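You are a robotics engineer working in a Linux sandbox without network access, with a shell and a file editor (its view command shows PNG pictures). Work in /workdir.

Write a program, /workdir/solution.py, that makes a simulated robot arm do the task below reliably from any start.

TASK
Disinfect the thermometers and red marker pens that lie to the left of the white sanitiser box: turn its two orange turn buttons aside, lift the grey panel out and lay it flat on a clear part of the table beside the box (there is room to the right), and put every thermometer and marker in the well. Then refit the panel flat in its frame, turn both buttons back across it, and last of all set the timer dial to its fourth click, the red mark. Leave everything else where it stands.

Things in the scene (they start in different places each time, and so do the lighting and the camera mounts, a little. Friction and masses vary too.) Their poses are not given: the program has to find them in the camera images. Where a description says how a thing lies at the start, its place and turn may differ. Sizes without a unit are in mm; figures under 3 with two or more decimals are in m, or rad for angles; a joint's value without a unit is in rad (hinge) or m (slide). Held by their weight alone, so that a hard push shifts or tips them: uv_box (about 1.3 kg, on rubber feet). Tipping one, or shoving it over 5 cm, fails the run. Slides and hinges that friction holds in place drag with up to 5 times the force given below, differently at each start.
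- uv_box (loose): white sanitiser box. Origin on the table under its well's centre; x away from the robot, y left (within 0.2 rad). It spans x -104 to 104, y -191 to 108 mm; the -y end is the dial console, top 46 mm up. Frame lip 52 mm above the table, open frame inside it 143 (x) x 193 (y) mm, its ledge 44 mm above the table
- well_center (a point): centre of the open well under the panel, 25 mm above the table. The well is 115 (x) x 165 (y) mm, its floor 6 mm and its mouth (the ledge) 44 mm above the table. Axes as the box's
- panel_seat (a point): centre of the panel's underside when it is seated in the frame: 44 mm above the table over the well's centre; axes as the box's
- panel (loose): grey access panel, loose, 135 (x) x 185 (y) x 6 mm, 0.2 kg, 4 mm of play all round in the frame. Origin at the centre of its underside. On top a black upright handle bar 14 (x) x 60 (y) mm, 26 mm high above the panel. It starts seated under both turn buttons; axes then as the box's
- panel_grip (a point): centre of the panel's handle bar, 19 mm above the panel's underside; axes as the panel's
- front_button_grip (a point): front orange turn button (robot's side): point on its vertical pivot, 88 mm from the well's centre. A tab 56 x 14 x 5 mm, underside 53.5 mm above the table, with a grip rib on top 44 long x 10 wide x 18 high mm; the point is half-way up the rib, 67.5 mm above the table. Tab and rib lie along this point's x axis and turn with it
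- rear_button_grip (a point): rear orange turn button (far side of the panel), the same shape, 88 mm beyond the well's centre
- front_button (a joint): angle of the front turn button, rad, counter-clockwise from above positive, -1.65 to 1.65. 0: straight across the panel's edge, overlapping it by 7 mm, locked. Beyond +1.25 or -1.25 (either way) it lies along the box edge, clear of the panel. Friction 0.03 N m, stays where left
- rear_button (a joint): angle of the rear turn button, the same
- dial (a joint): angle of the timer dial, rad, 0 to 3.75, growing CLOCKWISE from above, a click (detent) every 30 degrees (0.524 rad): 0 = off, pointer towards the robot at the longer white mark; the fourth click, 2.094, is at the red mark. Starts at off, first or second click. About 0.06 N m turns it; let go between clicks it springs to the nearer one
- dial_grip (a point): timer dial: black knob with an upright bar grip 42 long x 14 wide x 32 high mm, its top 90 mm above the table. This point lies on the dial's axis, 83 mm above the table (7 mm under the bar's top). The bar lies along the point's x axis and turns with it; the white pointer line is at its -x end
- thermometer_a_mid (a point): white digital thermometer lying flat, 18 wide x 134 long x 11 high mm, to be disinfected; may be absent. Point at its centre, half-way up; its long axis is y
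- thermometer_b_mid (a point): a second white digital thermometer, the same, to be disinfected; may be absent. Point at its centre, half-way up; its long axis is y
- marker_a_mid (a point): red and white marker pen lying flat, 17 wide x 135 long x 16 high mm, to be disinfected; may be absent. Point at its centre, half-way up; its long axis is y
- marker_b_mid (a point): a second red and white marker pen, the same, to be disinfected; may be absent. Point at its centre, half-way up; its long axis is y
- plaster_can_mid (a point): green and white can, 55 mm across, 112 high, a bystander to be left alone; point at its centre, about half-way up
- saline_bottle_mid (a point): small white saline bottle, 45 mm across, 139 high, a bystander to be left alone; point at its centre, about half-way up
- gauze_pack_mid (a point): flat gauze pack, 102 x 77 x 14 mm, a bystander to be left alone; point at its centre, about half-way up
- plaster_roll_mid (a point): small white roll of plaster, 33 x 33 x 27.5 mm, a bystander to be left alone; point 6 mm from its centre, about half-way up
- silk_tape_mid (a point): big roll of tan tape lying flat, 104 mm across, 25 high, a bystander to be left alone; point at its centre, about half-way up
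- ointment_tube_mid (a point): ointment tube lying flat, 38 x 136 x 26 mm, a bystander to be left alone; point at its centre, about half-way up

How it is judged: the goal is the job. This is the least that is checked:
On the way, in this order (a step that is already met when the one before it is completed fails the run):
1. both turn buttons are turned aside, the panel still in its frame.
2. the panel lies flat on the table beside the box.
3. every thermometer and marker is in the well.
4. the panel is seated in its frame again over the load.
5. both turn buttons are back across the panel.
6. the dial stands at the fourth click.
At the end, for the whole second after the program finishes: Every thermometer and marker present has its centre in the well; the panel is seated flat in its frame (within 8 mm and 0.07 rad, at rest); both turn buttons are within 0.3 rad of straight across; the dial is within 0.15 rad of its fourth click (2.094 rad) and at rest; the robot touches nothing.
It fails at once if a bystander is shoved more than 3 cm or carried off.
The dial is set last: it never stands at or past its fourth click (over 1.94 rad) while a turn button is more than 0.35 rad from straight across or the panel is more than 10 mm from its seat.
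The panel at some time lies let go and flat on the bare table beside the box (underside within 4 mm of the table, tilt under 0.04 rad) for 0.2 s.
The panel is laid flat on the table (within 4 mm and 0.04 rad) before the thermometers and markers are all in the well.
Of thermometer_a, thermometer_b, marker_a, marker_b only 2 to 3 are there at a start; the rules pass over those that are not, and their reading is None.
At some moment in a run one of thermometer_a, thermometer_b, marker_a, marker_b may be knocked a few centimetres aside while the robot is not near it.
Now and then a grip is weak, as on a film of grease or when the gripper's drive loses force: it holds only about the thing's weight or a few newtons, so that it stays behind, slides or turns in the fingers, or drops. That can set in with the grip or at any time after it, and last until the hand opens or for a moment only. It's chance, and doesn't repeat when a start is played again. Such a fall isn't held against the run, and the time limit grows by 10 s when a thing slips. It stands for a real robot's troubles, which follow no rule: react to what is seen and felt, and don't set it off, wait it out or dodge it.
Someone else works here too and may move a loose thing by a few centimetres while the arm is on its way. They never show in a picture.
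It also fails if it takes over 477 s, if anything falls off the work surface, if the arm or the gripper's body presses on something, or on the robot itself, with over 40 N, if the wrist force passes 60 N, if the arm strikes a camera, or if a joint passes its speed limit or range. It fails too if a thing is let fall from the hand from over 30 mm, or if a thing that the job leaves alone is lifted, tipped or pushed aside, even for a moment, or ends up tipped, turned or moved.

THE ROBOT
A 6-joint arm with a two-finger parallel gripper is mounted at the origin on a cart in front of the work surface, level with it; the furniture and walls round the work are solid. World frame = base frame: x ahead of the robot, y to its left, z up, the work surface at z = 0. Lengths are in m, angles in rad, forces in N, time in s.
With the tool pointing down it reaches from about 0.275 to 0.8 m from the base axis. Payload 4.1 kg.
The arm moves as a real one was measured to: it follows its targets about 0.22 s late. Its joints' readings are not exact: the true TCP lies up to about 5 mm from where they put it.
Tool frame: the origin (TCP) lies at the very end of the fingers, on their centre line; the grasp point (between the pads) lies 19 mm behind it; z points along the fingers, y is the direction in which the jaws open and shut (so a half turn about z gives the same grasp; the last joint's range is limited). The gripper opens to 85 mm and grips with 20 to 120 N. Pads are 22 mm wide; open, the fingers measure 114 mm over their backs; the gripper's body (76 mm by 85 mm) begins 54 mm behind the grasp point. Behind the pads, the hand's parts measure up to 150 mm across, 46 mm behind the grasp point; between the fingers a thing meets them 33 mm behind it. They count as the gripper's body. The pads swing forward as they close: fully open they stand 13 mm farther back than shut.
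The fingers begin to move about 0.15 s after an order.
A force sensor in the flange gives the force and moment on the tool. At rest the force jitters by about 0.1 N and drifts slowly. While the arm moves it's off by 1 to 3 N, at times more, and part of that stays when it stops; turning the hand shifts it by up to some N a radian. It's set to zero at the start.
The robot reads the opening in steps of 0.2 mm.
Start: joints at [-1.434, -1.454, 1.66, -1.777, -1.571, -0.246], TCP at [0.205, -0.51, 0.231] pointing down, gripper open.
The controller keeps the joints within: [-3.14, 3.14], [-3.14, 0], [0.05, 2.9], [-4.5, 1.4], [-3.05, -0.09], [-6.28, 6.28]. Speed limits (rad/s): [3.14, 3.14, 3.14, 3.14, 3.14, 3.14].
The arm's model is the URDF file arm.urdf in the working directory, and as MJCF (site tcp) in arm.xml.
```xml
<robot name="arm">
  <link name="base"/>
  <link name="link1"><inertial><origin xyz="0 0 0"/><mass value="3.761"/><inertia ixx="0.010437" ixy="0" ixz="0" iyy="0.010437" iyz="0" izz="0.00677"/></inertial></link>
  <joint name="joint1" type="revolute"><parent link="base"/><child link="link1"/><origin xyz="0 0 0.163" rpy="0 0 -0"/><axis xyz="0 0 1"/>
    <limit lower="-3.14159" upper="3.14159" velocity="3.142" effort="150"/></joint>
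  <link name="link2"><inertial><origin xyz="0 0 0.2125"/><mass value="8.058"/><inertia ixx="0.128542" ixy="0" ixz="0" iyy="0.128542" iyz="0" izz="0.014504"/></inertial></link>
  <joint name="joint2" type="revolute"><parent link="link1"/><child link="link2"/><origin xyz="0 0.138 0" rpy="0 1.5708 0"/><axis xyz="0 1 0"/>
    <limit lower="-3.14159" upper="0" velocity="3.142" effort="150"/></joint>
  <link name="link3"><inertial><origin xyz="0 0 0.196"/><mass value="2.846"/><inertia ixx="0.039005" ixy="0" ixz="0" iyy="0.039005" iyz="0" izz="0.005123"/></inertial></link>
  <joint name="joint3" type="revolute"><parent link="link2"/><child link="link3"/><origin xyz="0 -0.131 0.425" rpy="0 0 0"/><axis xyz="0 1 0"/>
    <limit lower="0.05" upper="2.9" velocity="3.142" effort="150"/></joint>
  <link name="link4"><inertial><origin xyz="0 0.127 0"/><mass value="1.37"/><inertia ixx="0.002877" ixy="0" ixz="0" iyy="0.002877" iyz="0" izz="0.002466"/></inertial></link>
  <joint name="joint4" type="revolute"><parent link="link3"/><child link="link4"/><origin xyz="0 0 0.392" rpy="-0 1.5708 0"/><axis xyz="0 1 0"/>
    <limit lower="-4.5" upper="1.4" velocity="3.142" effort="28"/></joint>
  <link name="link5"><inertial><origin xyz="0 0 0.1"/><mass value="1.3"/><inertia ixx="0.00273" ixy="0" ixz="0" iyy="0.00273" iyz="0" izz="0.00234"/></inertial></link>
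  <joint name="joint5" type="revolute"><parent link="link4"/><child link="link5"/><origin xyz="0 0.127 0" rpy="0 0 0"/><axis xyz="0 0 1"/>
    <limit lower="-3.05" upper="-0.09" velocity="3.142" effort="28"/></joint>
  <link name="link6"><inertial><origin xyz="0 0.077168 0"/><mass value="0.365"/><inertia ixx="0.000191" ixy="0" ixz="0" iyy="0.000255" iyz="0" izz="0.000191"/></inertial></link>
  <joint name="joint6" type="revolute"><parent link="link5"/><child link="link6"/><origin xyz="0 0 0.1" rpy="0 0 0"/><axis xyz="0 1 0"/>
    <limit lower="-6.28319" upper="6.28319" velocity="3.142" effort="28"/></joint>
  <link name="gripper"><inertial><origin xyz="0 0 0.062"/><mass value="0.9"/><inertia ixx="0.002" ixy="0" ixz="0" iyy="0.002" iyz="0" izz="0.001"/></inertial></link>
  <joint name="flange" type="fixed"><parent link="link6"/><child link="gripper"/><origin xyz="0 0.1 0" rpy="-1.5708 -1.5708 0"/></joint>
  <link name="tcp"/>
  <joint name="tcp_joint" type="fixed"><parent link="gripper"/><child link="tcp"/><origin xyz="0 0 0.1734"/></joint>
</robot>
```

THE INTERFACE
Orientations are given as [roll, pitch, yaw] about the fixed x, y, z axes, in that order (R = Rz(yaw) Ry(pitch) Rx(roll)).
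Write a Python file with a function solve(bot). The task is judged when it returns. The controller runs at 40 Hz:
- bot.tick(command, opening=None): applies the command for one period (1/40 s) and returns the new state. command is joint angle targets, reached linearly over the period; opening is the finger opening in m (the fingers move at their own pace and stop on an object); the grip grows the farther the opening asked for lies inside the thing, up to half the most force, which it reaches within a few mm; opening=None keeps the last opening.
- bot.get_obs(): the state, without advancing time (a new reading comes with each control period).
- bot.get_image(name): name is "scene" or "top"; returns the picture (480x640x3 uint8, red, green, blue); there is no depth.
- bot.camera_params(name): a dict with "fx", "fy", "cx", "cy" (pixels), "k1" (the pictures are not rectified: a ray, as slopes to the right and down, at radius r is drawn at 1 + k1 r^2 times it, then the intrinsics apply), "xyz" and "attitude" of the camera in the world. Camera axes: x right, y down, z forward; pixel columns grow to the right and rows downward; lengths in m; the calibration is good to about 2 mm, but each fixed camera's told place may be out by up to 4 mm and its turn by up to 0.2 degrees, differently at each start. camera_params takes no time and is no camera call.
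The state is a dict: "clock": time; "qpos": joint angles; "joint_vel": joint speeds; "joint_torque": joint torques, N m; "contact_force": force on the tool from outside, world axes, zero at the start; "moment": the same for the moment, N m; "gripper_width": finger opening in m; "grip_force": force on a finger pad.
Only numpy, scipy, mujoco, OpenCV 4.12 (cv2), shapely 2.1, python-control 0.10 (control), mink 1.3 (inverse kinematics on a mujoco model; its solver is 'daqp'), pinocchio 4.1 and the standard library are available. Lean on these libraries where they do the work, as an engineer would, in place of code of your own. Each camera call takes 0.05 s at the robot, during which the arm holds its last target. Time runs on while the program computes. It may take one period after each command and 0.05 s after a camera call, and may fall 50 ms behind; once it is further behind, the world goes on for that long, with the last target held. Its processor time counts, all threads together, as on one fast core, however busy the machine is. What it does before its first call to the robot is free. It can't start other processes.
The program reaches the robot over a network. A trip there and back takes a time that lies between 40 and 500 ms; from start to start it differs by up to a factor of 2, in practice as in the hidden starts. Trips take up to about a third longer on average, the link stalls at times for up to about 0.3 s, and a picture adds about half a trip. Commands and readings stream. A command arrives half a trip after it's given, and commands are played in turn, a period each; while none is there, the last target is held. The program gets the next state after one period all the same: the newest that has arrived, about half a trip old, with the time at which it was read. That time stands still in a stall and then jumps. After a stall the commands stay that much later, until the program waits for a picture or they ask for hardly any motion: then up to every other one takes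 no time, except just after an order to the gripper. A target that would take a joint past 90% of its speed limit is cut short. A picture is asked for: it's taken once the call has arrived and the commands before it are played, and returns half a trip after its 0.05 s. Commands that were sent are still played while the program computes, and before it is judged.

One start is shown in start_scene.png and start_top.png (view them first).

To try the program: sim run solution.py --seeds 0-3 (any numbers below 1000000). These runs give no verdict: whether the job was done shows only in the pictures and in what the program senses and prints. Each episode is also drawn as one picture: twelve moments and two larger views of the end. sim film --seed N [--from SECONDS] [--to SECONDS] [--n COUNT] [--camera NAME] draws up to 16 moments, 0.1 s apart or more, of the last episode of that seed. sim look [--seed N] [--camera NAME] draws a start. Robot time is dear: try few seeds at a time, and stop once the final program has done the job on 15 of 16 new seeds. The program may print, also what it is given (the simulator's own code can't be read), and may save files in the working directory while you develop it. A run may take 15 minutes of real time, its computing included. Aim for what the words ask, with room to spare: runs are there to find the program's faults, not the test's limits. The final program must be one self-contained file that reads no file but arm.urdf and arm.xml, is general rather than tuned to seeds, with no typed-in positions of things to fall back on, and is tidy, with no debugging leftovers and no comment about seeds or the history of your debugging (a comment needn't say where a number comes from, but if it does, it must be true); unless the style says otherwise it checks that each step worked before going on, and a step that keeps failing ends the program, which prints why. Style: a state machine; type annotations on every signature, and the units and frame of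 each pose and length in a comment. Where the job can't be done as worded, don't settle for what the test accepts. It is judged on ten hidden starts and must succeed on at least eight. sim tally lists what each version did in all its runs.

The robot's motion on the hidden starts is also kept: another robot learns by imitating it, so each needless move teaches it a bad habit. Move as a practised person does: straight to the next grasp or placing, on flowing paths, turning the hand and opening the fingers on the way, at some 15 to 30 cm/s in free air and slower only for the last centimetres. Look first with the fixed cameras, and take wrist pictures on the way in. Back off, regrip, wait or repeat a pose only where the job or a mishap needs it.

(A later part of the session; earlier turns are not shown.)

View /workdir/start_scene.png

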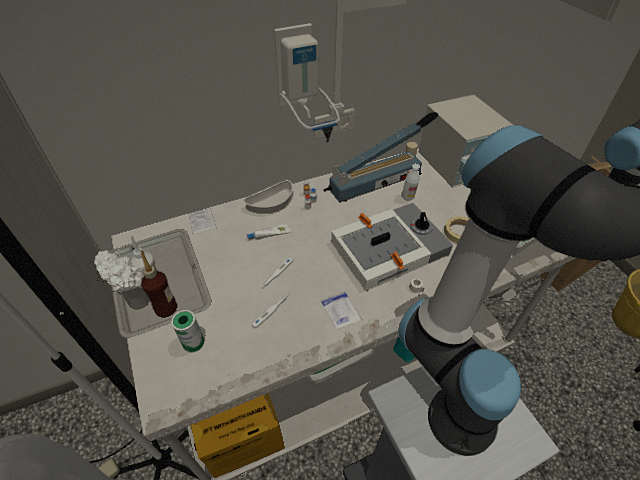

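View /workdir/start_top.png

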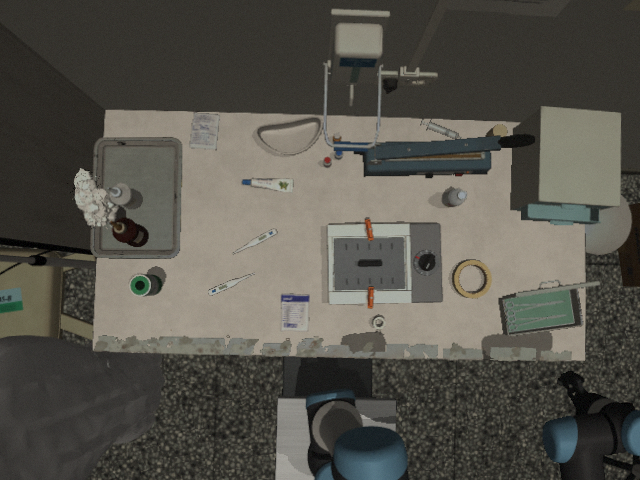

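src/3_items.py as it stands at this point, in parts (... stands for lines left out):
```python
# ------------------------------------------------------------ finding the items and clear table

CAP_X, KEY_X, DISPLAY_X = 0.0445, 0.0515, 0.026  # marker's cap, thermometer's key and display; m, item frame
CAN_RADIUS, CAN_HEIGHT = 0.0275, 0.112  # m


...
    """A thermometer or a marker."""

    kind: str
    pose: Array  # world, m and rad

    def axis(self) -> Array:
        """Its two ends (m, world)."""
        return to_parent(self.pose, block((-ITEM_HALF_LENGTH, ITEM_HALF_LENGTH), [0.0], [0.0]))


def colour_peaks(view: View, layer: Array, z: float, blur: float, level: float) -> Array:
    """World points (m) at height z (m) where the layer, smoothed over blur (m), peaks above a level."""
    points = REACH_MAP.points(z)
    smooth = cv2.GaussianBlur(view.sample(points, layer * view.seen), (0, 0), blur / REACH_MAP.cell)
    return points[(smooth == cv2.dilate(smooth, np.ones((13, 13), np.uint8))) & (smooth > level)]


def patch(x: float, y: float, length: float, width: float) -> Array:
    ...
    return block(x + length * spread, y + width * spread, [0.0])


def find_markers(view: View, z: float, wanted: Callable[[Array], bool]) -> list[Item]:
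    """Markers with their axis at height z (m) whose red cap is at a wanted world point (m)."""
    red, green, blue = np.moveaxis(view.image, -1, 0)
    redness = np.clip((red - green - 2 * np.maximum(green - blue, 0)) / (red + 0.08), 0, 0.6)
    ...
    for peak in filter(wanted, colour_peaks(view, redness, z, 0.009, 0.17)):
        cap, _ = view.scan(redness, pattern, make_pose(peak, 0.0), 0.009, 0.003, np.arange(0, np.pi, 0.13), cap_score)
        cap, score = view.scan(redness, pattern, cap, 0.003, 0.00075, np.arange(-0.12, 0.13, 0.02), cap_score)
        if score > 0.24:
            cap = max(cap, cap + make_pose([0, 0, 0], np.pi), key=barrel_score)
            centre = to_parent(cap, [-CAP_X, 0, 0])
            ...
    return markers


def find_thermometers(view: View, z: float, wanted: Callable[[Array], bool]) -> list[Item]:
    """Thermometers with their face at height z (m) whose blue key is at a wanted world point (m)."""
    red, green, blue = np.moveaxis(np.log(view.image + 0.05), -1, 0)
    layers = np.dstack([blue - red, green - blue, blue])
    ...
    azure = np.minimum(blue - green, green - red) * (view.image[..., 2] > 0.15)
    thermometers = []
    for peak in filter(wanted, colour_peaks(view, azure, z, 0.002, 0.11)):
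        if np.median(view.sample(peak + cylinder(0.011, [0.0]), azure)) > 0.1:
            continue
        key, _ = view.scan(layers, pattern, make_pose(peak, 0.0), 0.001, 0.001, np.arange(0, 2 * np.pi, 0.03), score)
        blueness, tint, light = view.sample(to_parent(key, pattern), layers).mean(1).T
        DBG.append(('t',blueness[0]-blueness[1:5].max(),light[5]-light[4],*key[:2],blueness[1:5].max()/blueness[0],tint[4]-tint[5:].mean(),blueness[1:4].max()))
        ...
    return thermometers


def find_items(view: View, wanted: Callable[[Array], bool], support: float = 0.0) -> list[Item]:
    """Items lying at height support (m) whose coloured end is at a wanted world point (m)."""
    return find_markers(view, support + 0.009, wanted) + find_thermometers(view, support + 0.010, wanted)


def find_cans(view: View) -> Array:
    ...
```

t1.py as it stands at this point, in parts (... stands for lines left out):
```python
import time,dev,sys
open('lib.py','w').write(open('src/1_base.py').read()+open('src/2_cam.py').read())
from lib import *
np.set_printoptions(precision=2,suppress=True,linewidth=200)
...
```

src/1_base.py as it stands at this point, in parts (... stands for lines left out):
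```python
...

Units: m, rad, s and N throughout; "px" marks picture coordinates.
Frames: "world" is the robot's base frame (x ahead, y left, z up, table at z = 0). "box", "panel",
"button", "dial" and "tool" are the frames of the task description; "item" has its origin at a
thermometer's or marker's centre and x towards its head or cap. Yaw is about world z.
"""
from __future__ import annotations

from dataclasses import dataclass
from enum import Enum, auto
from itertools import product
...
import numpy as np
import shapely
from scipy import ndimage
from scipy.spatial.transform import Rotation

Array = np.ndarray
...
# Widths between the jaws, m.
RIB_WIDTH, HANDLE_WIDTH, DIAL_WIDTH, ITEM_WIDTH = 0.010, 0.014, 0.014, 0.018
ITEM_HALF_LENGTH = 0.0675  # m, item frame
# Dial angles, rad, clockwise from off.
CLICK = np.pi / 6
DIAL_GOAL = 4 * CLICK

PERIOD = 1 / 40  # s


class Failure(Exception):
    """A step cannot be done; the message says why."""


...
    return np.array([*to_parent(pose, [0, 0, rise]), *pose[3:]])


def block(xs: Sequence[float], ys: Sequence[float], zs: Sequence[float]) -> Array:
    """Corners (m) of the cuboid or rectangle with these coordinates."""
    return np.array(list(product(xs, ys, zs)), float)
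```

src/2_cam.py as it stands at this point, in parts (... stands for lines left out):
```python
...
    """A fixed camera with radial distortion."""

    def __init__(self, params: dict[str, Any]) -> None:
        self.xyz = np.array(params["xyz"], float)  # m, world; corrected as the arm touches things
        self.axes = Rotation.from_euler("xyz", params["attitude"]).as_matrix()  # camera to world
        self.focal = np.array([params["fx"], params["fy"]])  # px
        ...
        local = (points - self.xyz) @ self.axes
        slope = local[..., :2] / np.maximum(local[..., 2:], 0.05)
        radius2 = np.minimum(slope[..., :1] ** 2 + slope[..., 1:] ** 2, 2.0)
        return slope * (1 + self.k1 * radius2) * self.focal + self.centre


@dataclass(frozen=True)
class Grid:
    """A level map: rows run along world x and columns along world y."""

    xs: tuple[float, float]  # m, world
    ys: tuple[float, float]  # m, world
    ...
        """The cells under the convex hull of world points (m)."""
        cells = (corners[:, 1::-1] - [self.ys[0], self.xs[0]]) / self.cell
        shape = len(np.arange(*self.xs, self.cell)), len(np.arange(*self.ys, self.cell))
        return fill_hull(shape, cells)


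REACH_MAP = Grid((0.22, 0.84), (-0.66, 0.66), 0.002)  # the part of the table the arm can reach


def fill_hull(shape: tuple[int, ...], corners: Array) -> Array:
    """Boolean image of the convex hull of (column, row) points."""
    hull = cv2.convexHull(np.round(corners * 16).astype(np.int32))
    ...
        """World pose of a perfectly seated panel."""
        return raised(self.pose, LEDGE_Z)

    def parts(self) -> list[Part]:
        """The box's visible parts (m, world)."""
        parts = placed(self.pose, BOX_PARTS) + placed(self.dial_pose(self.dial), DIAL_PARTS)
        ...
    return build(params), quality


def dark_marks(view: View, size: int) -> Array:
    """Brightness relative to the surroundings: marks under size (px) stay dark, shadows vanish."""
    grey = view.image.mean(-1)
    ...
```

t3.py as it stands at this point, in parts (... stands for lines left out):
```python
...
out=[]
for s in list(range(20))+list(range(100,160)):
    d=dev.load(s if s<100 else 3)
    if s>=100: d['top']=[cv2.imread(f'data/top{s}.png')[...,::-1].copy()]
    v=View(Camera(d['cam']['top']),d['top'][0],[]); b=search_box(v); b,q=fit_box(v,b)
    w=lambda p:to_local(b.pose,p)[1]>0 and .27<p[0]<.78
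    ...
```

```bash
cd /workdir; python3 - <<'E'
import re
p='src/3_items.py';s=open(p).read()
s=re.sub(r' *DBG.append.*\n','',s).replace('DBG=[]\n','')
s=s.replace('score > 0.24','score > 0.31')
s=s.replace('''        if np.median(view.sample(peak + cylinder(0.011, [0.0]), azure)) > 0.1:
            continue
''','''        around = view.sample(peak + Grid((-0.02, 0.02), (-0.02, 0.02), 0.001).points(0.0), azure)
        if np.count_nonzero(around > around[20, 20] / 2) > 170:  # mm^2: too large for a key
            continue
''')
s+='''def find_stray(view: View, before: Array) -> Item | None:
    """A thermometer lying face down: a slim shape on table that the earlier clutter map shows bare."""
    shapes = cv2.morphologyEx(np.uint8(clutter_maps(view)[0]), cv2.MORPH_CLOSE, np.ones((7, 7), np.uint8))
    labels, count = ndimage.label((shapes > 0) & (distance_map(before) > 0.003))
    points = REACH_MAP.points(0.005)
    for label in range(1, count + 1):
        cells = points[labels == label]
        width, length = sorted(cv2.minAreaRect(np.float32(cells[:, :2]))[1])
        if 0.10 < length < 0.155 and 0.012 < width < 0.036:
            axis = np.linalg.eigh(np.cov(cells[:, :2].T))[1][:, 1]
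            return Item("thermometer", make_pose(cells.mean(0), np.arctan2(axis[1], axis[0])), face_up=False)
    return None


# --------------------------------------------------------------------- heights and clearances

class Relief:
    """Height (m) of the known things over each cell of REACH_MAP."""

    def __init__(self, box: Box) -> None:
        self.heights = np.zeros(REACH_MAP.points(0.0).shape[:2])
        for face in (block(BOX_X, BOX_Y, [CONSOLE_Z]), block(BOX_X, (CONSOLE_EDGE_Y, BOX_Y[1]), [LIP_Z]),
                     slab(FRAME_HALF, [LEDGE_Z]), slab(WELL_HALF, [FLOOR_Z])):
            self.heights[REACH_MAP.mask(to_parent(box.pose, face))] = face[0, 2]
        self.add(*[points for points, colour in box.parts() if colour in ("knob", "orange")])

    def add(self, *solids: Array) -> None:
        """Add convex solids (m, world)."""
        for solid in solids:
            self.heights = np.maximum(self.heights, REACH_MAP.mask(solid) * solid[:, 2].max())

    def rest_pose(self, pose: Array, half: Sequence[float]) -> Array:
        """World pose in which the underside of a plate (half sizes, m) comes to rest at this place."""
        level = make_pose([*pose[:2], 0.0], pose[3])
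        points = to_parent(level, block(*[np.linspace(-h, h, 1 + int(h / 0.002)) for h in half], [0.0]))
        plane = np.column_stack([np.ones(len(points)), to_local(level, points)[:, :2]])
        bounds = [(0, None), *[(-1, 1) if h else (0, 0) for h in half]]
        z, *slope = linprog([1, 0, 0], -plane, -REACH_MAP.lookup(self.heights, points), bounds=bounds).x
        lean = rotation(level) @ [np.arctan(slope[1]), -np.arctan(slope[0]), 0.0]
        return make_pose([*pose[:2], z], pose[3], lean[:2])


def hand_underside(opening: float, margin: float) -> Array:
    """Points (m, hand pose's frame) under the hand at an opening (m), grown sideways by margin (m)."""
    half, points = opening / 2, []
    for x, inner, outer, z in ((0.011, half, half + 0.0145, 0.0), (0.019, half, half + 0.032, 0.043),
                               (0.019, 0.0, 0.070, 0.075), (0.038, 0.0, 0.043, 0.073)):
        ys = np.linspace(inner, outer + margin, 8)
        points.append(block(np.linspace(-x - margin, x + margin, 6), [*ys, *-ys], [z]))
    return np.vstack(points)


def plan_grasp(item: Item, relief: Relief, clutter: Array) -> tuple[float, float, float]:
    """Where along the item (m, item x) to grip, with what opening (m), and the room left (m).

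    The room is negative if the hand would touch something in the relief.
    """
    balance = 0.008 if item.kind == "thermometer" and item.face_up else 0.002
    margins = (0.0, 0.003, 0.006, 0.010)
    options = []
    for opening in (0.040, 0.034, 0.028):
        hands = [hand_underside(opening, margin) for margin in margins]
        for shift in np.arange(-0.015, 0.036, 0.005):
            grown = [to_parent(item.pose, hand + [balance + shift, 0, TIP_GAP]) for hand in hands]
            clear = [np.all(points[:, 2] > REACH_MAP.lookup(relief.heights, points)) for points in grown]
            room = (-0.01, *margins)[int(np.cumprod(clear).sum())]
            tips = grown[1][hands[1][:, 2] == 0]
            merit = room + 0.3 * opening - 0.12 * abs(shift) - 0.02 * REACH_MAP.lookup(clutter, tips).mean()
            options.append((merit, balance + shift, opening, room))
    return max(options)[1:]


'''
s=s.replace('''    pose: Array  # world, m and rad

    def axis(self) -> Array:
        """Its two ends (m, world)."""
        return to_parent(self.pose, block((-ITEM_HALF_LENGTH, ITEM_HALF_LENGTH), [0.0], [0.0]))
''','''    pose: Array  # world, m and rad
    face_up: bool = True

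    def solid(self, margin: float = 0.0) -> Array:
        """Corners (m, world) of the block round it, grown sideways by margin (m)."""
        half = (ITEM_HALF_LENGTH + margin, ITEM_WIDTH / 2 + margin)
        return to_parent(self.pose, slab(half, (0.0, ITEM_HEIGHT[self.kind])))

    def in_well(self, box: Box) -> bool:
        """Whether it lies in the well from end to end."""
        ends = to_parent(self.pose, block((-ITEM_HALF_LENGTH, ITEM_HALF_LENGTH), [0.0], [0.0]))
        return bool(np.all(np.abs(to_local(box.pose, ends)[:, :2]) < np.add(WELL_HALF, (0.004, 0.002))))
''')
s=s.replace('''def find_items(view: View, wanted: Callable[[Array], bool], support: float = 0.0) -> list[Item]:
    """Items lying at height support (m) whose coloured end is at a wanted world point (m)."""
    return find_markers(view, support + 0.009, wanted) + find_thermometers(view, support + 0.010, wanted)
''','''def find_items(view: View) -> list[Item]:
    """The items in view, taken to lie at table height."""
    items = find_markers(view, 0.009) + find_thermometers(view, 0.010)
    return [Item(item.kind, at_height(item.pose, 0.0)) for item in items if np.hypot(*item.pose[:2]) < MAX_REACH]
''')
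s=s.replace(', wanted: Callable[[Array], bool]','').replace(' whose red cap is at a wanted world point (m)',', by their red caps').replace(' whose blue key is at a wanted world point (m)',', by their blue key and greenish display')
s=re.sub(r'filter\(wanted, (.*)\):',r'\1:',s)
s=s.replace('CAN_RADIUS,','TIP_GAP = 0.002  # m between the fingertips and what an item lies on\nCAN_RADIUS,',1)
s+='''def find_panel(top: View, scene: View, box: Box) -> Array | None:
    """World pose of the panel wherever it has come to rest, level or not."""
    relief, best, best_slots = Relief(box), None, 3.5
    for peak in colour_peaks(top, np.clip(0.7 - dark_marks(top, 15), 0, 1), LEDGE_Z, 0.012, 0.09):
        if np.hypot(*peak[:2]) > MAX_REACH:
            continue
        guess, slots = scan_panel(top, make_pose(peak, box.pose[3]), 0.014, np.pi / 2)
        if slots > best_slots:
            best, best_slots = guess, slots
    if best is None:
        return None
    level, _ = fit_panel([top], best, FLAT)
    if box.holds(level):
        return level
    for _ in range(3):
        best = relief.rest_pose(top.camera.slide(level, best[2]), PANEL_HALF)
    if on_table(best) or scene.visible(to_parent(best, SLOTS)).sum() < 6:
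        return fit_panel([top], best, FLAT)[0]
    for _ in range(2):
        best, _ = fit_panel([top, scene], best, list(range(6)))
    return best


'''
open(p,'w').write(s)

p='src/1_base.py';s=open(p).read()
s=s.replace('from scipy.spatial','from scipy.optimize import linprog\nfrom scipy.spatial').replace('from dataclasses','from collections import Counter\nfrom dataclasses')
s=s.replace("origin at a\nthermometer's","origin under a\nthermometer's")
s=s.replace('# Dial angles','ITEM_HEIGHT = {"thermometer": 0.011, "marker": 0.016}  # m\n# Dial angles')
s=s.replace('PERIOD = 1 / 40  # s\n','PERIOD = 1 / 40  # s\nMAX_REACH = 0.80  # m from the base axis\nFLAT = [0, 1, 3]  # the entries of a pose that change when a thing slides on a level surface\n')
s=s.replace('''class Failure(Exception):
    """A step cannot be done; the message says why."""''','''class Setback(Exception):
    """A step did not work; the message says why."""''')
s=s.replace('''def block(''','''def on_table(pose: Array) -> bool:
    """Whether a world pose is level and at table height."""
    return bool(pose[2] < 0.002 and np.hypot(*pose[4:]) < 0.02)


def block(''',1)
open(p,'w').write(s)

p='src/2_cam.py';s=open(p).read()
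s=s.replace('Failure(','Setback(').replace('; corrected as the arm touches things','')
s=s.replace('''self.focal + self.centre
''','''self.focal + self.centre

    def slide(self, pose: Array, z: float) -> Array:
        """The world pose moved along the line of sight to height z (m)."""
        ray = pose[:3] - self.xyz
        return np.array([*(self.xyz + ray * (z - self.xyz[2]) / ray[2]), *pose[3:]])
''')
s=s.replace('''        return fill_hull(shape, cells)
''','''        return fill_hull(shape, cells)

    def lookup(self, values: Array, points: Array) -> Array:
        """A map's values under world points (N x 3, m)."""
        cells = np.round((points[:, :2] - [self.xs[0], self.ys[0]]) / self.cell).astype(int)
        return values.take(np.ravel_multi_index(cells.T, values.shape, mode="clip"))
''')
s=s.replace('''    def parts(self)''','''    def holds(self, panel: Array) -> bool:
        """Whether a level panel at this world pose is inside the frame, to within what can be seen."""
        corners = to_local(self.pose, to_parent(panel, slab(PANEL_HALF, [0.0])))
        return bool(np.all(np.abs(corners[:, :2]) < np.add(FRAME_HALF, 0.0007)))

    def parts(self)''')
s=s.replace('''def dark_marks''','''def find_box(view: View) -> Box:
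    """The box, in a picture from above that shows all of it."""
    box, quality = search_box(view), 0.0
    for _ in range(2 if box else 0):
        box = Box(box.pose, np.array([read_button(view, box, i) for i in (0, 1)]), read_dial(view, box))
        box, quality = fit_box(view, box)
    if quality < 0.4:
        raise Setback("the sanitiser box is not recognised")
    return box


def dark_marks''')
open(p,'w').write(s)

p='src/4_arm.py';s=open(p).read()
s=s.replace('''

@dataclass
class Waypoint''','''CAP_SKIRT = cylinder(0.040, [-0.029]) @ np.array([[1, 0, 0], [0, 1, 0.3], [0, 0, 1]])
WRIST_CAP = np.vstack([cylinder(0.033, [-0.054]), CAP_SKIRT])[:, ALONG_Y] + [0, 0, 0.1]  # m, link5 frame
SENSOR_LEVER = 0.273  # m from the TCP to the point that moments are read about


@dataclass
class Waypoint''')
s=s[:s.index('class Arm')]+'''class Arm:
    """Streams TCP poses to the robot and keeps its readings."""

    def __init__(self, bot: Any, model: mujoco.MjModel) -> None:
        self.bot = bot
        self.readings = [bot.get_obs()]
        self.ordered = mink.Configuration(model, np.array(self.readings[0]["qpos"]))
        self.sensed = mink.Configuration(model)
        self.task = mink.FrameTask("tcp", "site", position_cost=1.0, orientation_cost=0.3)
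        self.limits = [mink.ConfigurationLimit(model)]
        tool = self.ordered.get_transform_frame_to_world("tcp", "site")
        self.pose = make_pose(tool.translation(), tool.rotation().compute_yaw_radians())  # ordered, world
        self.opening = self.width  # m, as ordered
        self.error = np.zeros(3)  # m, world: the true TCP less where the joints put it

    @property
    def width(self) -> float:
        """Measured opening (m)."""
        return self.readings[-1]["gripper_width"]

    @property
    def grip_force(self) -> float:
        """Measured force (N) on a pad."""
        return self.readings[-1]["grip_force"]

    def hand_empty(self) -> bool:
        """Whether the pads have stopped touching anything."""
        return max(reading["grip_force"] for reading in self.readings[-4:]) < 0.05

    def side_force(self) -> Array:
        """Level force (N, world) at the fingertips, from the moment, which drifts less than the force."""
        moment = self.readings[-1]["moment"]
        return np.array([-moment[1], moment[0], 0.0]) / SENSOR_LEVER

    def position(self) -> Array:
        """Measured TCP position (m, world)."""
        self.sensed.update(np.array(self.readings[-1]["qpos"]))
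        return self.sensed.data.site("tcp").xpos + self.error

    def correct(self, shift: Array) -> None:
        """Take note that the hand is really this far (m, world) from where it was believed to be."""
        self.error += shift
        self.pose[:3] += shift

    def link_points(self, link: str, points: Array) -> Array:
        """World positions (m) of points (m) in a link's frame, at the ordered joint angles."""
        body = self.ordered.data.body(link)
        return points @ body.xmat.reshape(3, 3).T + body.xpos + self.error

    def outline(self) -> list[Array]:
        """Convex solids (m, world) that enclose the robot."""
        half = max(self.opening, self.width) / 2
        fingers = np.vstack([slab((0.015, half + 0.014), [0.176]), slab((0.023, half + 0.036), [0.122]),
                             slab((0.023, 0.075), (0.065, 0.09))])
        return [self.link_points(link, points) for link, points in [*LINK_SOLIDS, ("gripper", fingers)]]

    def nearest(self, pose: Array) -> Array:
        """The world pose or its half-turn twin, whichever needs less turning and unwinds the wrist."""
        yaw = self.pose[3] + wrap(pose[3] - self.pose[3], np.pi)
        return make_pose(pose[:3], yaw - np.pi * np.sign(yaw) * (abs(yaw) > 3.5), pose[4:])

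    def step(self, pose: Array | None = None, opening: float | None = None) -> None:
        """Order a TCP pose (world) and an opening (m) for one period; None keeps the last."""
        if pose is not None:
            attitude = mink.SO3.from_matrix(rotation(pose) @ TOOL_DOWN)
            self.task.set_target(mink.SE3.from_rotation_and_translation(attitude, pose[:3] - self.error))
            for _ in range(2):
                change = mink.solve_ik(self.ordered, [self.task], 1.0, "daqp", 1e-6, limits=self.limits)
                self.ordered.integrate_inplace(change, 1.0)
            self.pose = pose.copy()
        if opening == self.opening:
            opening = None
        elif opening is not None:
            self.opening = opening
        reading = self.bot.tick(self.ordered.q, opening)
        if reading["clock"] > self.readings[-1]["clock"]:
            self.readings.append(reading)

    def hold(self, seconds: float, opening: float | None = None, until: Callable[[], bool] | None = None) -> None:
        """Stay put with this opening (m) for some seconds, or until the condition comes true."""
        for _ in range(max(1, round(seconds / PERIOD))):
            self.step(opening=opening)
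            if until is not None and until():
                return

    def move(self, *waypoints: Waypoint, until: Callable[[], bool] | None = None) -> bool:
        """Follow a path; False if it was broken off because the condition came true."""
        for pose, waypoint in plan_path(self.pose, waypoints):
            self.step(pose, waypoint.opening)
            if until is not None and until():
                return False
        return True

    def arrived(self) -> bool:
        """Whether the readings have caught up with the orders."""
        return bool(np.abs(self.readings[-1]["qpos"] - self.ordered.q).max() < 0.02)

    def feel_towards(self, goal: Array) -> bool:
        """Creep to a world pose; True if a fingertip touches something first.

        The orders lead the readings by so little that the force stays low on any link delay.
        """
        lead = 0.0012  # m
        direction = (goal[:3] - self.pose[:3]) / np.linalg.norm(goal[:3] - self.pose[:3])
        push = self.readings[-1]["contact_force"][2]
        for _ in range(int(20.0 / PERIOD)):
            if self.grip_force > 0.3 or self.readings[-1]["contact_force"][2] - push > 7.0:
                return True
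            left = (goal[:3] - self.position()) @ direction
            if left < 0.0003:
                break
            ordered_left = np.clip(left - lead, 0.0, max((goal[:3] - self.pose[:3]) @ direction, 0.0))
            self.step(goal - make_pose(direction * ordered_left, 0.0))
        return False

    def twist(self, angle: float, bar: float) -> None:
        """Turn the pivoted bar (width, m) between the jaws by an angle (rad, counter-clockwise).

        The jaws close round the bar without clamping it and the hand yields sideways, so that it
        centres itself on the pivot and does not drag the box along.
        """
        slack, backlash = (0.005, 0.0015), 0.05  # m at the start and the end; rad
        start, first = self.pose.copy(), len(self.readings)
        bias, drift = self.side_force(), np.zeros(3)
        self.hold(0.15, bar + slack[0])
        path = plan_path(start, [Waypoint(start + make_pose([0, 0, 0], angle + np.sign(angle) * backlash), 0.13)])
        for (pose, _), gap in zip(path, np.linspace(*slack, len(path))):
            drift += np.clip(0.00025 * (self.side_force() - bias), -0.002, 0.002) * PERIOD
            self.step(pose + make_pose(drift, 0.0), bar + gap)
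        self.hold(1.5, until=self.arrived)
        touched = max(reading["grip_force"] for reading in self.readings[first:]) > 0.2
        followed = self.width < bar + slack[1] + 0.0012
        self.hold(0.15, bar + OPEN_SLACK)
        if not (touched and followed):
            raise Setback("it turned in the fingers" if touched else "the fingers felt nothing to turn")
        self.correct(-drift)


'''
s=s.replace('ACCELERATION =','OPEN_SLACK = 0.020  # m that the jaws open beyond the width of a rib, bar or handle\nACCELERATION =',1)
open(p,'w').write(s)
E
cat > src/5_job.py <<'E'
# ----------------------------------------------------------------------------- state machine

# TCP heights, m, world.
BUTTON_GRIP_Z, DIAL_GRIP_Z = 0.0645, 0.070
HOP_Z = 0.115  # between places on the box
TRAVEL_Z = 0.135  # clears the box and the can
HIGH_Z = 0.205  # clears everything on the table
PANEL_GRIP_Z = 0.017  # TCP height, m, panel frame
# Ordered openings, m.
FIRM_GRIP = 0.008
SLIDING_GRIP = HANDLE_WIDTH - 0.0006  # the handle slides in the pads before the panel presses hard
ITEM_RELEASE = 0.025
# Button angles, rad.
ASIDE, ASIDE_ENOUGH, ACROSS_ENOUGH = 1.54, 1.36, 0.18
LANE_X = 0.024  # m, box frame: as far off centre as the fingers can lay an item in the well
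MAX_SETBACKS = 5  # for each state


class State(Enum):
    """The steps of the job; each is done by the method of the same name."""

    SURVEY = auto()
    UNLOCK = auto()
    GRIP_PANEL = auto()
    LAY_PANEL = auto()
    PICK_ITEM = auto()
    STOW_ITEM = auto()
    SEAT_PANEL = auto()
    LOCK = auto()
    SET_DIAL = auto()
    INSPECT = auto()
    RECOVER = auto()
    DONE = auto()


class Job:
    """What is known about the scene, and the steps that change it."""

    box: Box
    panel: Array  # world pose
    spot: Array  # world pose where the panel is to lie
    cans: list[Array]  # solids, m, world
    marked: Array  # REACH_MAP cells with bystanders, furniture or shadows
    things: Array  # REACH_MAP cells with bystanders or furniture
    held: Item
    held_at: float  # where the held item is gripped, m, along the hand's x from the item's centre

    def __init__(self, bot: Any) -> None:
        model = mujoco.MjModel.from_xml_path("arm.xml")
        self.bot = bot
        self.arm = Arm(bot, model)
        self.cameras = {name: Camera(bot.camera_params(name)) for name in ("top", "scene")}
        self.waiting: list[Item] = []  # items not yet in the well
        self.in_well: list[Item] = []  # items seen in the well
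        self.total = 0  # items to be disinfected
        self.stowed = 0  # items known to be in the well
        self.aligned = False  # the arm's level error has been seen
        self.table_felt = False  # the arm's height error has been felt
        self.just_looked = False  # a recovery has just shown the whole table

    def run(self) -> None:
        """Step through the states until the job is done or one of them keeps failing."""
        state, setbacks = State.SURVEY, Counter()
        while state is not State.DONE:
            try:
                following = getattr(self, state.name.lower())()
                self.just_looked = state is State.RECOVER
            except Setback as setback:
                setbacks[state] += 1
                if setbacks[state] >= MAX_SETBACKS:
                    print(f"Giving up, {state.name} keeps failing: {setback}.")
                    return
                print(f"{state.name}: {setback}; looking again.")
                following = state if state is State.SURVEY else State.RECOVER
            state = following
        print(f"Done: {self.stowed} items in the well, panel locked, dial at {self.box.dial:.2f} rad.")

    def next_state(self) -> State:
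        """The first step of the job that is still to do."""
        seated = self.box.holds(self.panel)
        if self.waiting or not seated:
            if np.abs(self.box.buttons).min() < ASIDE_ENOUGH and (seated or self.panel_laid()):
                return State.UNLOCK
            return State.PICK_ITEM if self.waiting and self.panel_laid() else State.GRIP_PANEL
        if np.abs(self.box.buttons).max() > ACROSS_ENOUGH:
            return State.LOCK
        return State.SET_DIAL if abs(self.box.dial - DIAL_GOAL) > 0.11 else State.DONE

    def panel_laid(self) -> bool:
        """Whether the panel lies flat on bare table."""
        under = REACH_MAP.mask(to_parent(self.panel, slab(np.subtract(PANEL_HALF, 0.005), [0.0])))
        return on_table(self.panel) and not self.things[under].any()

    # Looking.

    def look(self, name: str) -> View:
        """Take a picture with one of the cameras."""
        return View(self.cameras[name], self.bot.get_image(name), self.arm.outline())

    def check_box(self, top: View) -> None:
        """Make sure that the box has stayed put, and read the buttons and dial that are in view."""
        box = self.box
        for index in (0, 1):
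            if top.visible(to_parent(box.button_pose(index, 0.0), cylinder(0.026, RIB_Z))).all():
                angle = read_button(top, box, index)
                rib = block((-0.016, -0.008, 0.008, 0.016), [0.0], RIB_Z[1:])
                if orangeness(top.sample(to_parent(box.button_pose(index, angle), rib))).min() < 0.08:
                    raise Setback("the box has moved")
                if abs(wrap(angle - box.buttons[index], np.pi)) > 0.15:
                    box.buttons[index] = angle
        if top.visible(to_parent(box.dial_pose(0.0), cylinder(0.022, DIAL_BAR_Z))).all():
            box.dial = read_dial(top, box)

    def sort_items(self, top: View) -> list[Item]:
        """Note the items that a picture from above shows in the well, and return the others."""
        items = find_items(top)
        self.in_well = [item for item in items if item.in_well(self.box)]
        return [item for item in items if item not in self.in_well]

    def track_panel(self, top: View, guess: Array, reach: float, turn: float) -> Array:
        """World pose of the partly hidden level panel, within reach (m) and turn (rad) of a guess."""
        pose, slots = scan_panel(top, guess, reach, turn)
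        in_view = top.visible(to_parent(pose, SLOTS)).sum()
        if slots < max(1.3, 0.5 * in_view):
            raise Setback("the panel is not where it should be")
        return fit_panel([top], pose, FLAT if turn else [0, 1])[0]

    def relief(self) -> Relief:
        """Heights of the box, the panel and the can."""
        relief = Relief(self.box)
        panel = [slab(PANEL_HALF, [PANEL_TOP]), PANEL_PARTS[-1][0]]
        relief.add(*self.cans, *[to_parent(self.panel, part) for part in panel])
        return relief

    # Moving.

    def route(self, goal: Array, z: float, opening: float | None = None,
              half: Sequence[float] = (0.035, 0.055)) -> list[Waypoint]:
        """Up and across to above a world pose at height z (m), ordering an opening (m) on the way.

        It goes higher if the load (half sizes, m, hand frame) would pass over a thing on the side
        of the table with the bottle.
        """
        here, outline = self.arm.pose, slab(half, [0.0])
        swept = REACH_MAP.mask(np.vstack([to_parent(pose, outline) for pose in np.linspace(here, goal, 8)]))
        passed = REACH_MAP.points(0.0)[swept & self.things]
        if np.any(to_local(self.box.pose, passed)[:, 1] < BOX_Y[0]):
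            z = HIGH_Z
        blend = 0.025 if z <= HOP_Z else 0.035
        across = Waypoint(at_height(goal, z), blend=blend, opening=opening)
        return [Waypoint(at_height(here, z), blend=blend), across] if here[2] < z - 0.01 else [across]

    def reach_down(self, route: list[Waypoint], goal: Array, opening: float | None = None,
                   unsure: bool = False) -> None:
        """Follow a route and go down to a world pose; by feel if its height is unsure."""
        self.arm.move(*route, Waypoint(raised(goal, 0.028), blend=0.01, opening=opening),
                      Waypoint(raised(goal, 0.016 if unsure else 0.0), NEAR))
        if unsure and self.arm.feel_towards(goal):
            self.arm.step(raised(self.arm.pose, 0.004))

    def carry(self, *waypoints: Waypoint) -> None:
        """Follow a path with something in the hand."""
        if not self.arm.move(*waypoints, until=self.arm.hand_empty):
            raise Setback("it slipped from the fingers")

    def confirm_grip(self, widths: tuple[float, float]) -> None:
        """Close firmly and make sure that the jaws hold something within these widths (m)."""
        arm = self.arm
        arm.hold(1.4, FIRM_GRIP, until=lambda: (arm.grip_force > 25 and arm.width < widths[1]) or arm.width < widths[0])
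        if not widths[0] < arm.width < widths[1]:
            raise Setback(f"the jaws closed to {arm.width * 1000:.0f} mm")

    def panel_grip(self, panel: Array) -> Array:
        """The hand's world pose on the handle of a panel at this world pose."""
        return self.arm.nearest(raised(panel, PANEL_GRIP_Z) + make_pose([0, 0, 0], np.pi / 2))

    def put_panel_down(self, route: list[Waypoint], grip: Array) -> None:
        """Carry the panel until the hand is at this world pose, easing the grip to land, and let go."""
        self.carry(*route, Waypoint(raised(grip, 0.026), blend=0.005),
                   Waypoint(raised(grip, 0.010), NEAR, 0.002, SLIDING_GRIP), Waypoint(grip, 0.03))
        self.arm.hold(0.15)
        self.arm.hold(0.1, HANDLE_WIDTH + OPEN_SLACK)

    def turn_button(self, index: int, angle: float) -> None:
        """Turn the front (0) or rear (1) button to an angle (rad)."""
        grip = self.arm.nearest(self.box.button_pose(index, self.box.buttons[index], BUTTON_GRIP_Z))
        opening = RIB_WIDTH + OPEN_SLACK
        if not self.aligned:
            self.arm.move(Waypoint(at_height(grip, HOP_Z), opening=opening))
            self.arm.hold(0.25)
            top = self.look("top")
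            self.arm.correct(cap_offset(top, self.arm.link_points("link5", WRIST_CAP)))
            self.aligned = True
            self.check_box(top)
        self.reach_down(self.route(grip, HOP_Z, opening), grip)
        self.arm.twist(angle - self.box.buttons[index], RIB_WIDTH)
        self.box.buttons[index] = angle

    # States.

    def survey(self) -> State:
        """Find the box, the items and a place for the panel; the top camera defines the world frame."""
        top, scene = self.look("top"), self.look("scene")
        self.box = find_box(top)
        self.panel = self.track_panel(top, self.box.seat(), 0.006, 0.03)
        scene.camera.xyz += self.panel[:3] - self.track_panel(scene, self.panel, 0.014, 0.0)[:3]
        self.waiting = [item for item in find_items(top) if to_local(self.box.pose, item.pose[:3])[1] > 0]
        self.total = len(self.waiting)
        if not 2 <= self.total <= 3:
            raise Setback(f"{self.total} thermometers and markers are in view")
        self.cans = [cylinder(CAN_RADIUS, (-CAN_HEIGHT, 0.0)) + lid for lid in find_cans(top)]

        own = REACH_MAP.mask(to_parent(self.box.pose, block((-0.13, 0.13), np.add(BOX_Y, (-0.02, 0.02)), [0.0])))
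        items = np.any([REACH_MAP.mask(item.solid(0.012)) for item in self.waiting], axis=0)
        marked, things = clutter_maps(top)
        self.marked, self.things = marked & ~items, things & ~items & ~own
        finger_room = distance_map(items) < 0.015
        for clutter, side, wanted in ((marked, -1, 0.012), (things, -1, 0.006), (things, 1, 0.006), (things, -1, 0.002)):
            self.spot, room = choose_panel_spot(clutter | finger_room, self.box, side)
            if room >= wanted:
                return self.next_state()
        raise Setback("there is no clear place for the panel")

    def unlock(self) -> State:
        """Turn the next button aside."""
        index = int(abs(self.box.buttons[0]) >= ASIDE_ENOUGH)
        self.turn_button(index, np.copysign(ASIDE, self.box.buttons[index]))
        if index == 1:
            self.check_box(self.look("top"))
        return self.next_state()

    def grip_panel(self) -> State:
        """Take the panel by its handle; on the table, look at it and at the load from just above."""
        opening = HANDLE_WIDTH + OPEN_SLACK
        seated, laid = self.box.holds(self.panel), self.panel_laid()
        route = self.route(raised(self.panel_grip(self.panel), 0.04), HOP_Z if seated else TRAVEL_Z, opening)
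        if laid and not self.just_looked:
            self.arm.move(*route, Waypoint(at_height(route[-1].pose, TRAVEL_Z)))
            self.arm.hold(0.1)
            top, route = self.look("top"), []
            self.check_box(top)
            if self.sort_items(top):
                raise Setback("an item is outside the well")
            self.panel = self.track_panel(top, self.panel, 0.008, 0.03)
        self.reach_down(route, self.panel_grip(self.panel), unsure=not (seated or laid))
        self.confirm_grip((0.011, 0.016))
        return State.LAY_PANEL if self.waiting else State.SEAT_PANEL

    def lay_panel(self) -> State:
        """Lay the panel on its clear spot."""
        grip = self.panel_grip(self.spot)
        self.put_panel_down(self.route(grip, TRAVEL_Z, half=np.add(PANEL_HALF[::-1], 0.008)), grip)
        top = self.look("top")
        self.panel = self.track_panel(top, self.spot, 0.012, 0.0)
        self.check_box(top)
        return self.next_state()

    def pick_item(self) -> State:
        """Grip the item with the most room round it, after a last look at it from just above."""
        def plan(item: Item) -> tuple[Array, float, float]:
            relief = copy(fixed)
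            relief.add(*[other.solid() for other in self.waiting if other is not item])
            along, opening, room = plan_grasp(item, relief, self.things)
            grip = np.array([*to_parent(item.pose, [along, 0, TIP_GAP]), *item.pose[3:]])
            return self.arm.nearest(grip), opening, room

        arm, fixed = self.arm, self.relief()
        plans = {item: plan(item) for item in self.waiting}
        item = max(plans, key=lambda item: (plans[item][2], plans[item][1], -item.pose[1]))
        grip, opening, room = plans[item]
        route = self.route(raised(grip, 0.04), TRAVEL_Z, opening)
        if on_table(item.pose):
            arm.move(*route, Waypoint(at_height(grip, 0.10)))
            arm.hold(0.1)
            if item not in self.follow_items(self.look("scene")) and not self.just_looked:
                raise Setback(f"the {item.kind} is not where it was")
            grip, opening, room = plan(item)
            route = [Waypoint(at_height(grip, 0.075), blend=0.02, opening=opening)]
        if on_table(item.pose) and room > 0 and not self.table_felt:
            self.reach_down(route, at_height(grip, 0.004))
            self.feel_table()
            arm.move(Waypoint(grip, NEAR))
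        else:
            self.reach_down(route, grip, unsure=room <= 0 or not on_table(item.pose))
        arm.hold(0.1)
        arm.step(opening=FIRM_GRIP)
        top = self.look("top")
        self.check_box(top)
        self.sort_items(top)
        self.confirm_grip((0.010, 0.022))
        self.held, self.held_at = item, -to_local(arm.pose, item.pose[:3])[0]
        return State.STOW_ITEM

    def follow_items(self, view: View) -> list[Item]:
        """Update the waiting items on the table that are seen near their last place; return them."""
        def gap(pair: tuple[Item, Item]) -> float:
            return float(np.linalg.norm(pair[0].pose[:2] - pair[1].pose[:2])
                         + 0.03 * abs(wrap(pair[0].pose[3] - pair[1].pose[3])))

        matched: dict[Item, Item] = {}
        for item, seen in sorted(product(self.waiting, find_items(view)), key=gap):
            free = item not in matched and seen not in matched.values()
            if free and item.kind == seen.kind and on_table(item.pose) and gap((item, seen)) < 0.09:
                matched[item] = seen
        for item, seen in matched.items():
            if gap((item, seen)) > 0.007:
                item.pose = seen.pose
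        return list(matched)

    def feel_table(self) -> None:
        """Touch the table with the open fingertips to learn the arm's height error."""
        if not self.arm.feel_towards(at_height(self.arm.pose, -0.009)):
            raise Setback("the table was not felt")
        tip_setback = 0.013 * (self.arm.opening / 0.085) ** 3  # m that open pads stand behind the TCP
        self.arm.correct(np.array([0.0, 0.0, -tip_setback - self.arm.position()[2]]))
        self.table_felt = True

    def stow_item(self) -> State:
        """Lay the held item lengthwise in the well, beside those that are there."""
        neighbours = [to_local(self.box.pose, item.pose[:3])[0] for item in self.in_well]
        lanes = np.linspace(-LANE_X, LANE_X, 25)
        gaps = np.abs(lanes[:, None] - np.array([*neighbours, 1.0])).min(1)
        z = FLOOR_Z + TIP_GAP + 0.005
        if gaps.max() < 0.040 or len(self.in_well) < self.stowed:  # the fingers stay above the load
            z = FLOOR_Z + max(ITEM_HEIGHT.values()) + 0.003
        centre = to_parent(self.box.pose, [lanes[gaps.argmax()], 0, z])
        goal = self.arm.nearest(make_pose(centre, self.box.pose[3] + np.pi / 2))
        goal[:3] += self.held_at * heading(goal[3])
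        self.carry(*self.route(goal, TRAVEL_Z), Waypoint(at_height(goal, LIP_Z), blend=0.01), Waypoint(goal, NEAR))
        self.arm.hold(0.15)
        self.arm.hold(0.1, ITEM_RELEASE)
        self.waiting.remove(self.held)
        self.stowed += 1
        return self.next_state()

    def seat_panel(self) -> State:
        """Bring the panel over its frame, centre it by eye and lower it in."""
        seat, rise = self.box.seat(), 0.038
        grip = self.panel_grip(seat)
        self.carry(*self.route(grip, TRAVEL_Z, half=np.add(PANEL_HALF[::-1], 0.008)), Waypoint(raised(grip, rise)))
        self.arm.hold(0.15)
        top = self.look("top")
        self.check_box(top)
        grip[:2] += seat[:2] - self.track_panel(top, raised(seat, rise), 0.012, 0.0)[:2]
        self.put_panel_down([], grip)
        self.panel = self.track_panel(self.look("top"), seat, 0.012, 0.0)
        if not self.box.holds(self.panel):
            raise Setback("the panel is not in its frame")
        return self.next_state()

    def lock(self) -> State:
        """Turn the next button back across the panel."""
        index = int(abs(self.box.buttons[1]) > ACROSS_ENOUGH)
        self.turn_button(index, 0.0)
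        if index == 0:
            self.check_box(self.look("top"))
        return self.next_state()

    def set_dial(self) -> State:
        """Turn the dial to the red mark."""
        grip = self.arm.nearest(self.box.dial_pose(self.box.dial, DIAL_GRIP_Z))
        self.reach_down(self.route(grip, TRAVEL_Z, DIAL_WIDTH + OPEN_SLACK), grip)
        self.arm.twist(self.box.dial - DIAL_GOAL, DIAL_WIDTH)
        return State.INSPECT

    def inspect(self) -> State:
        """Draw the hand back and look at the finished box."""
        clear = make_pose(self.arm.pose[:3] - [0.15, 0.03, 0.0], self.arm.pose[3])
        self.arm.move(*self.route(clear, TRAVEL_Z))
        self.arm.hold(0.1)
        top = self.look("top")
        self.box = find_box(top)
        self.panel = self.track_panel(top, self.box.seat(), 0.012, 0.05)
        return self.next_state()

    def recover(self) -> State:
        """Let go, draw back out of the top camera's way and find everything again."""
        arm = self.arm
        mishap = to_local(self.box.pose, arm.position())
        if not arm.hand_empty():
            arm.hold(0.3, arm.width + 0.010)
        bearing = np.arctan2(arm.pose[1], arm.pose[0])
        arm.move(*self.route(make_pose(0.31 * heading(bearing), arm.pose[3]), max(arm.pose[2], TRAVEL_Z)))
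        arm.hold(0.1)
        top, scene = self.look("top"), self.look("scene")
        turned = self.box.buttons
        self.box = find_box(top)
        self.box.buttons = np.where(np.abs(self.box.buttons) > 1.4, turned + wrap(self.box.buttons - turned, np.pi),
                                    self.box.buttons)
        panel = find_panel(top, scene, self.box)
        if panel is None:
            raise Setback("the panel cannot be found")
        self.panel = panel

        relief, self.waiting = self.relief(), self.sort_items(top)
        for item in self.waiting:
            seen = item.pose
            for _ in range(2):
                item.pose = relief.rest_pose(top.camera.slide(seen, item.pose[2]), (ITEM_HALF_LENGTH - 0.003, 0.0))
        self.stowed = min(max(self.stowed, len(self.in_well)), self.total - len(self.waiting))
        if self.stowed + len(self.waiting) < self.total:
            stray = find_stray(top, self.marked)
            if stray is not None:
                self.waiting.append(stray)
            elif np.all(np.abs(mishap[:2]) < WELL_HALF):
                self.stowed += 1
            else:
                raise Setback("an item cannot be found")
        return self.next_state()


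def solve(bot: Any) -> None:
    """Disinfect the thermometers and markers."""
    cv2.setNumThreads(1)
    Job(bot).run()
E
cat > src/trace.py <<'E'

import pickle,os,time,traceback
def solve(bot):
    cv2.setNumThreads(1)
    np.set_printoptions(precision=1,suppress=True,linewidth=200)
    j=Job(bot); arm=j.arm; log=[];pics=[];cur=['']; st=arm.step
    def step(pose=None,opening=None):
        st(pose,opening); r=arm.readings[-1]; log.append([r['clock'],*arm.pose[:4],arm.opening,*arm.position(),r['gripper_width'],r['grip_force'],*r['contact_force'],*r['moment']])
        if 'FAULT' in globals(): FAULT(j,cur[0],st)
    arm.step=step
    def look(n):
        im=bot.get_image(n); o=arm.outline(); pics.append(dict(state=cur[0],name=n,im=im,outline=o,cam=dict(bot.camera_params(n),xyz=j.cameras[n].xyz.copy()),pose=arm.pose.copy(),cap=arm.link_points('link5',WRIST_CAP),err=arm.error.copy(),i=len(log)))
        return View(j.cameras[n],im,o)
    j.look=look
    def wrapf(name):
        f=getattr(j,name)
        def g():
            cur[0]=name;n=len(log);t=arm.readings[-1]['clock']
            try: return f()
            finally:
                F=np.linalg.norm(np.array(log[n:])[:,11:14],axis=1).max() if len(log)>n else 0
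                e=''
                if name in('survey','recover','inspect') and hasattr(j,'box'): e=f'box {j.box.pose[FLAT]*1e3} b {j.box.buttons*100} d {j.box.dial:.2f} pan {to_local(j.box.pose,j.panel[:3])*1e3} {j.panel[3:]*100} '+' '.join(i.kind[0]+str(i.pose[:4]*1e3) for i in j.waiting)
                if name=='seat_panel': e=to_local(j.box.pose,j.panel[:3])*1e3
                if name in('lay_panel','grip_panel') and on_table(j.panel): e=f'{(j.panel-j.spot)[FLAT]*1e3}'
                if name=='pick_item': e=f'w {arm.width*1e3:.1f} g {arm.grip_force:.0f} well {[to_local(j.box.pose,i.pose[:3])[:2]*1e3 for i in j.in_well]}'
                print(f'{t:5.1f} {name:10} F {F:4.1f} err {arm.error*1e3}',e)
        setattr(j,name,g)
    for s in State:
        if s is not State.DONE: wrapf(s.name.lower())
    try: j.run()
    except Exception: print(traceback.format_exc())
    finally: pickle.dump((np.array(log),pics),open('/workdir/data/run_SEED.pkl','wb'))
E
sed -i 's/^from dataclasses/from copy import copy\nfrom dataclasses/' src/1_base.py
cat > go.sh <<'E'
cat src/[1-5]*.py > solution.py; cp solution.py lib.py; mkdir -p tr
one(){ s=$1; cat solution.py src/trace.py $FAULT | sed "s/SEED/$s/" > tr/t$s.py; sim run tr/t$s.py --seeds $s > tr/o$s.txt 2>&1; }
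for s in "$@"; do one $s; cat tr/o$s.txt; done
E
cat > t4.py <<'E'
import dev,os,time
os.system('cat src/[1-5]*.py > lib.py')
from lib import *
class B:
    def __init__(s,d): s.d=d
    def get_obs(s): return dict(qpos=np.array([-1.434096,-1.4535,1.66,-1.7773,-1.5708,-.2461]),gripper_width=.085,clock=0)
    def camera_params(s,n): return s.d['cam'][n]
    def get_image(s,n): return s.d[n][0]
for s in list(range(20))+list(range(100,160)):
    d=dev.load(s if s<100 else 3)
    if s>=100: d['scene']=d['top']=[cv2.imread(f'data/top{s}.png')[...,::-1].copy()]; d['cam']['scene']=d['cam']['top']
    j=Job(B(d)); t=time.process_time()
    try: j.survey()
    except Setback as e: print(s,e); continue
    t1=time.process_time();R=[]
    for i in j.waiting:
        r=j.relief(); r.add(*[o.solid() for o in j.waiting if o is not i]); R.append(tuple(int(round(x*1e3)) for x in plan_grasp(i,r,j.things)))
    t2=time.process_time(); n=len(find_items(j.look('scene'))),len(find_items(j.look('top')))
    if s<3 or j.spot[1]>j.box.pose[1] or min(r[2] for r in R)<10 or n!=(j.total,)*2: print(s,j.total,n,j.spot[FLAT].round(2),R,round(t1-t,2),round(t2-t1,2))
E
OMP_NUM_THREADS=1 python3 t4.py; time bash go.sh 2
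```

```text
0 3 (3, 3) [ 0.56 -0.37 -0.2 ] [(2, 40, 10), (8, 40, 10), (8, 40, 10)] 0.55 0.04
1 3 (3, 3) [ 0.57 -0.25  0.07] [(2, 40, 10), (2, 40, 10), (8, 40, 10)] 0.6 0.05
2 3 (4, 3) [ 0.55 -0.42  0.05] [(2, 40, 10), (-13, 40, 10), (8, 40, 10)] 0.59 0.05
3 3 (3, 3) [ 0.58 -0.36  0.45] [(2, 28, 6), (2, 40, 10), (8, 40, 10)] 0.65 0.04
10 3 (3, 3) [ 0.55 -0.4  -0.03] [(2, 40, 10), (28, 40, 10), (-7, 34, 6)] 0.59 0.04
111 2 (2, 2) [0.5  0.1  0.08] [(8, 40, 10), (8, 40, 10)] 0.56 0.03
112 2 (2, 2) [ 0.54 -0.28 -0.19] [(2, 40, 10), (-2, 34, 6)] 0.57 0.03
115 3 (3, 3) [0.52 0.46 1.06] [(2, 40, 10), (2, 40, 10), (8, 40, 10)] 0.51 0.05
130 there is no clear place for the panel
141 3 (3, 3) [ 0.52 -0.34 -0.15] [(2, 40, 10), (-13, 28, 6), (8, 40, 10)] 0.52 0.04
145 3 (3, 3) [ 0.55 -0.33 -0.05] [(7, 34, 0), (2, 40, 10), (43, 40, 10)] 0.48 0.04
146 there is no clear place for the panel
150 3 (3, 3) [ 0.55 -0.23 -0.02] [(2, 40, 10), (-7, 40, 3), (8, 40, 10)] 0.58 0.04
seed 2: ran (77.74 s, 0.99 s of it while the program computed)
  peaks (forces smoothed over 0.04 s; joint_speed as a share of its limit): {'wrist_N': 30.83, 'joint_speed': 0.62}; upsets: ['thermometer_b was moved 19 mm at 23.1 s', 'marker_b knocked at 56.8 s']
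  printed:
      0.0 survey     F  0.0 err [0. 0. 0.] box [ 547.3  -72.9 -162.9] b [18.3 20.5] d 0.56 pan [ 0.3  0.1 44. ] [-16.3   0.    0. ] m[ 466.5  252.7    0.  3401.6] m[ 537.1  319.5    0.  5651.6] t[ 555.   388.9    0.  5970. ]
      0.0 unlock     F 25.1 err [ 2.7 -0.9  0. ] 
      7.6 unlock     F 24.0 err [3.6 0.8 0. ] 
     12.2 grip_panel F 19.7 err [3.6 0.8 0. ] 
     14.7 lay_panel  F 32.4 err [3.6 0.8 0. ] [ 2.8 -1.8  0. ]
     18.1 pick_item  F 20.0 err [3.6 0.8 2.2] w 13.1 g 60 well []
     29.8 stow_item  F  5.6 err [3.6 0.8 2.2] 
     32.8 pick_item  F  6.3 err [3.6 0.8 2.2] w 13.3 g 58 well [array([-19.6,  -4.3])]
     37.6 stow_item  F 15.6 err [3.6 0.8 2.2] 
     41.0 pick_item  F 13.5 err [3.6 0.8 2.2] w 15.2 g 62 well [array([-19.6,  -4.3]), array([28.3,  3.2])]
     46.0 stow_item  F 13.7 err [3.6 0.8 2.2] 
     49.4 grip_panel F 21.1 err [3.6 0.8 2.2] [ 2.1 -1.5 -9.7]
     54.2 seat_panel F 22.4 err [3.6 0.8 2.2] [-1.   1.3 44. ]
     58.5 lock       F 13.8 err [5.1 1.2 2.2] 
     63.1 lock       F  7.7 err [6.1 1.1 2.2] 
     67.8 set_dial   F  5.5 err [5.9 0.6 2.2] 
     74.2 inspect    F  3.1 err [5.9 0.6 2.2] box [ 547.6  -73.  -161.5] b [0.3 8.4] d 2.05 pan [-2.6  1.4 44. ] [-17.3   0.    0. ] 
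    Done: 3 items in the well, panel locked, dial at 2.05 rad.
seed 2 drawn, picture: /workdir/pics/film_22_2.png
1 run

real	2m38.418s
user	0m0.046s
sys	0m0.048s
```

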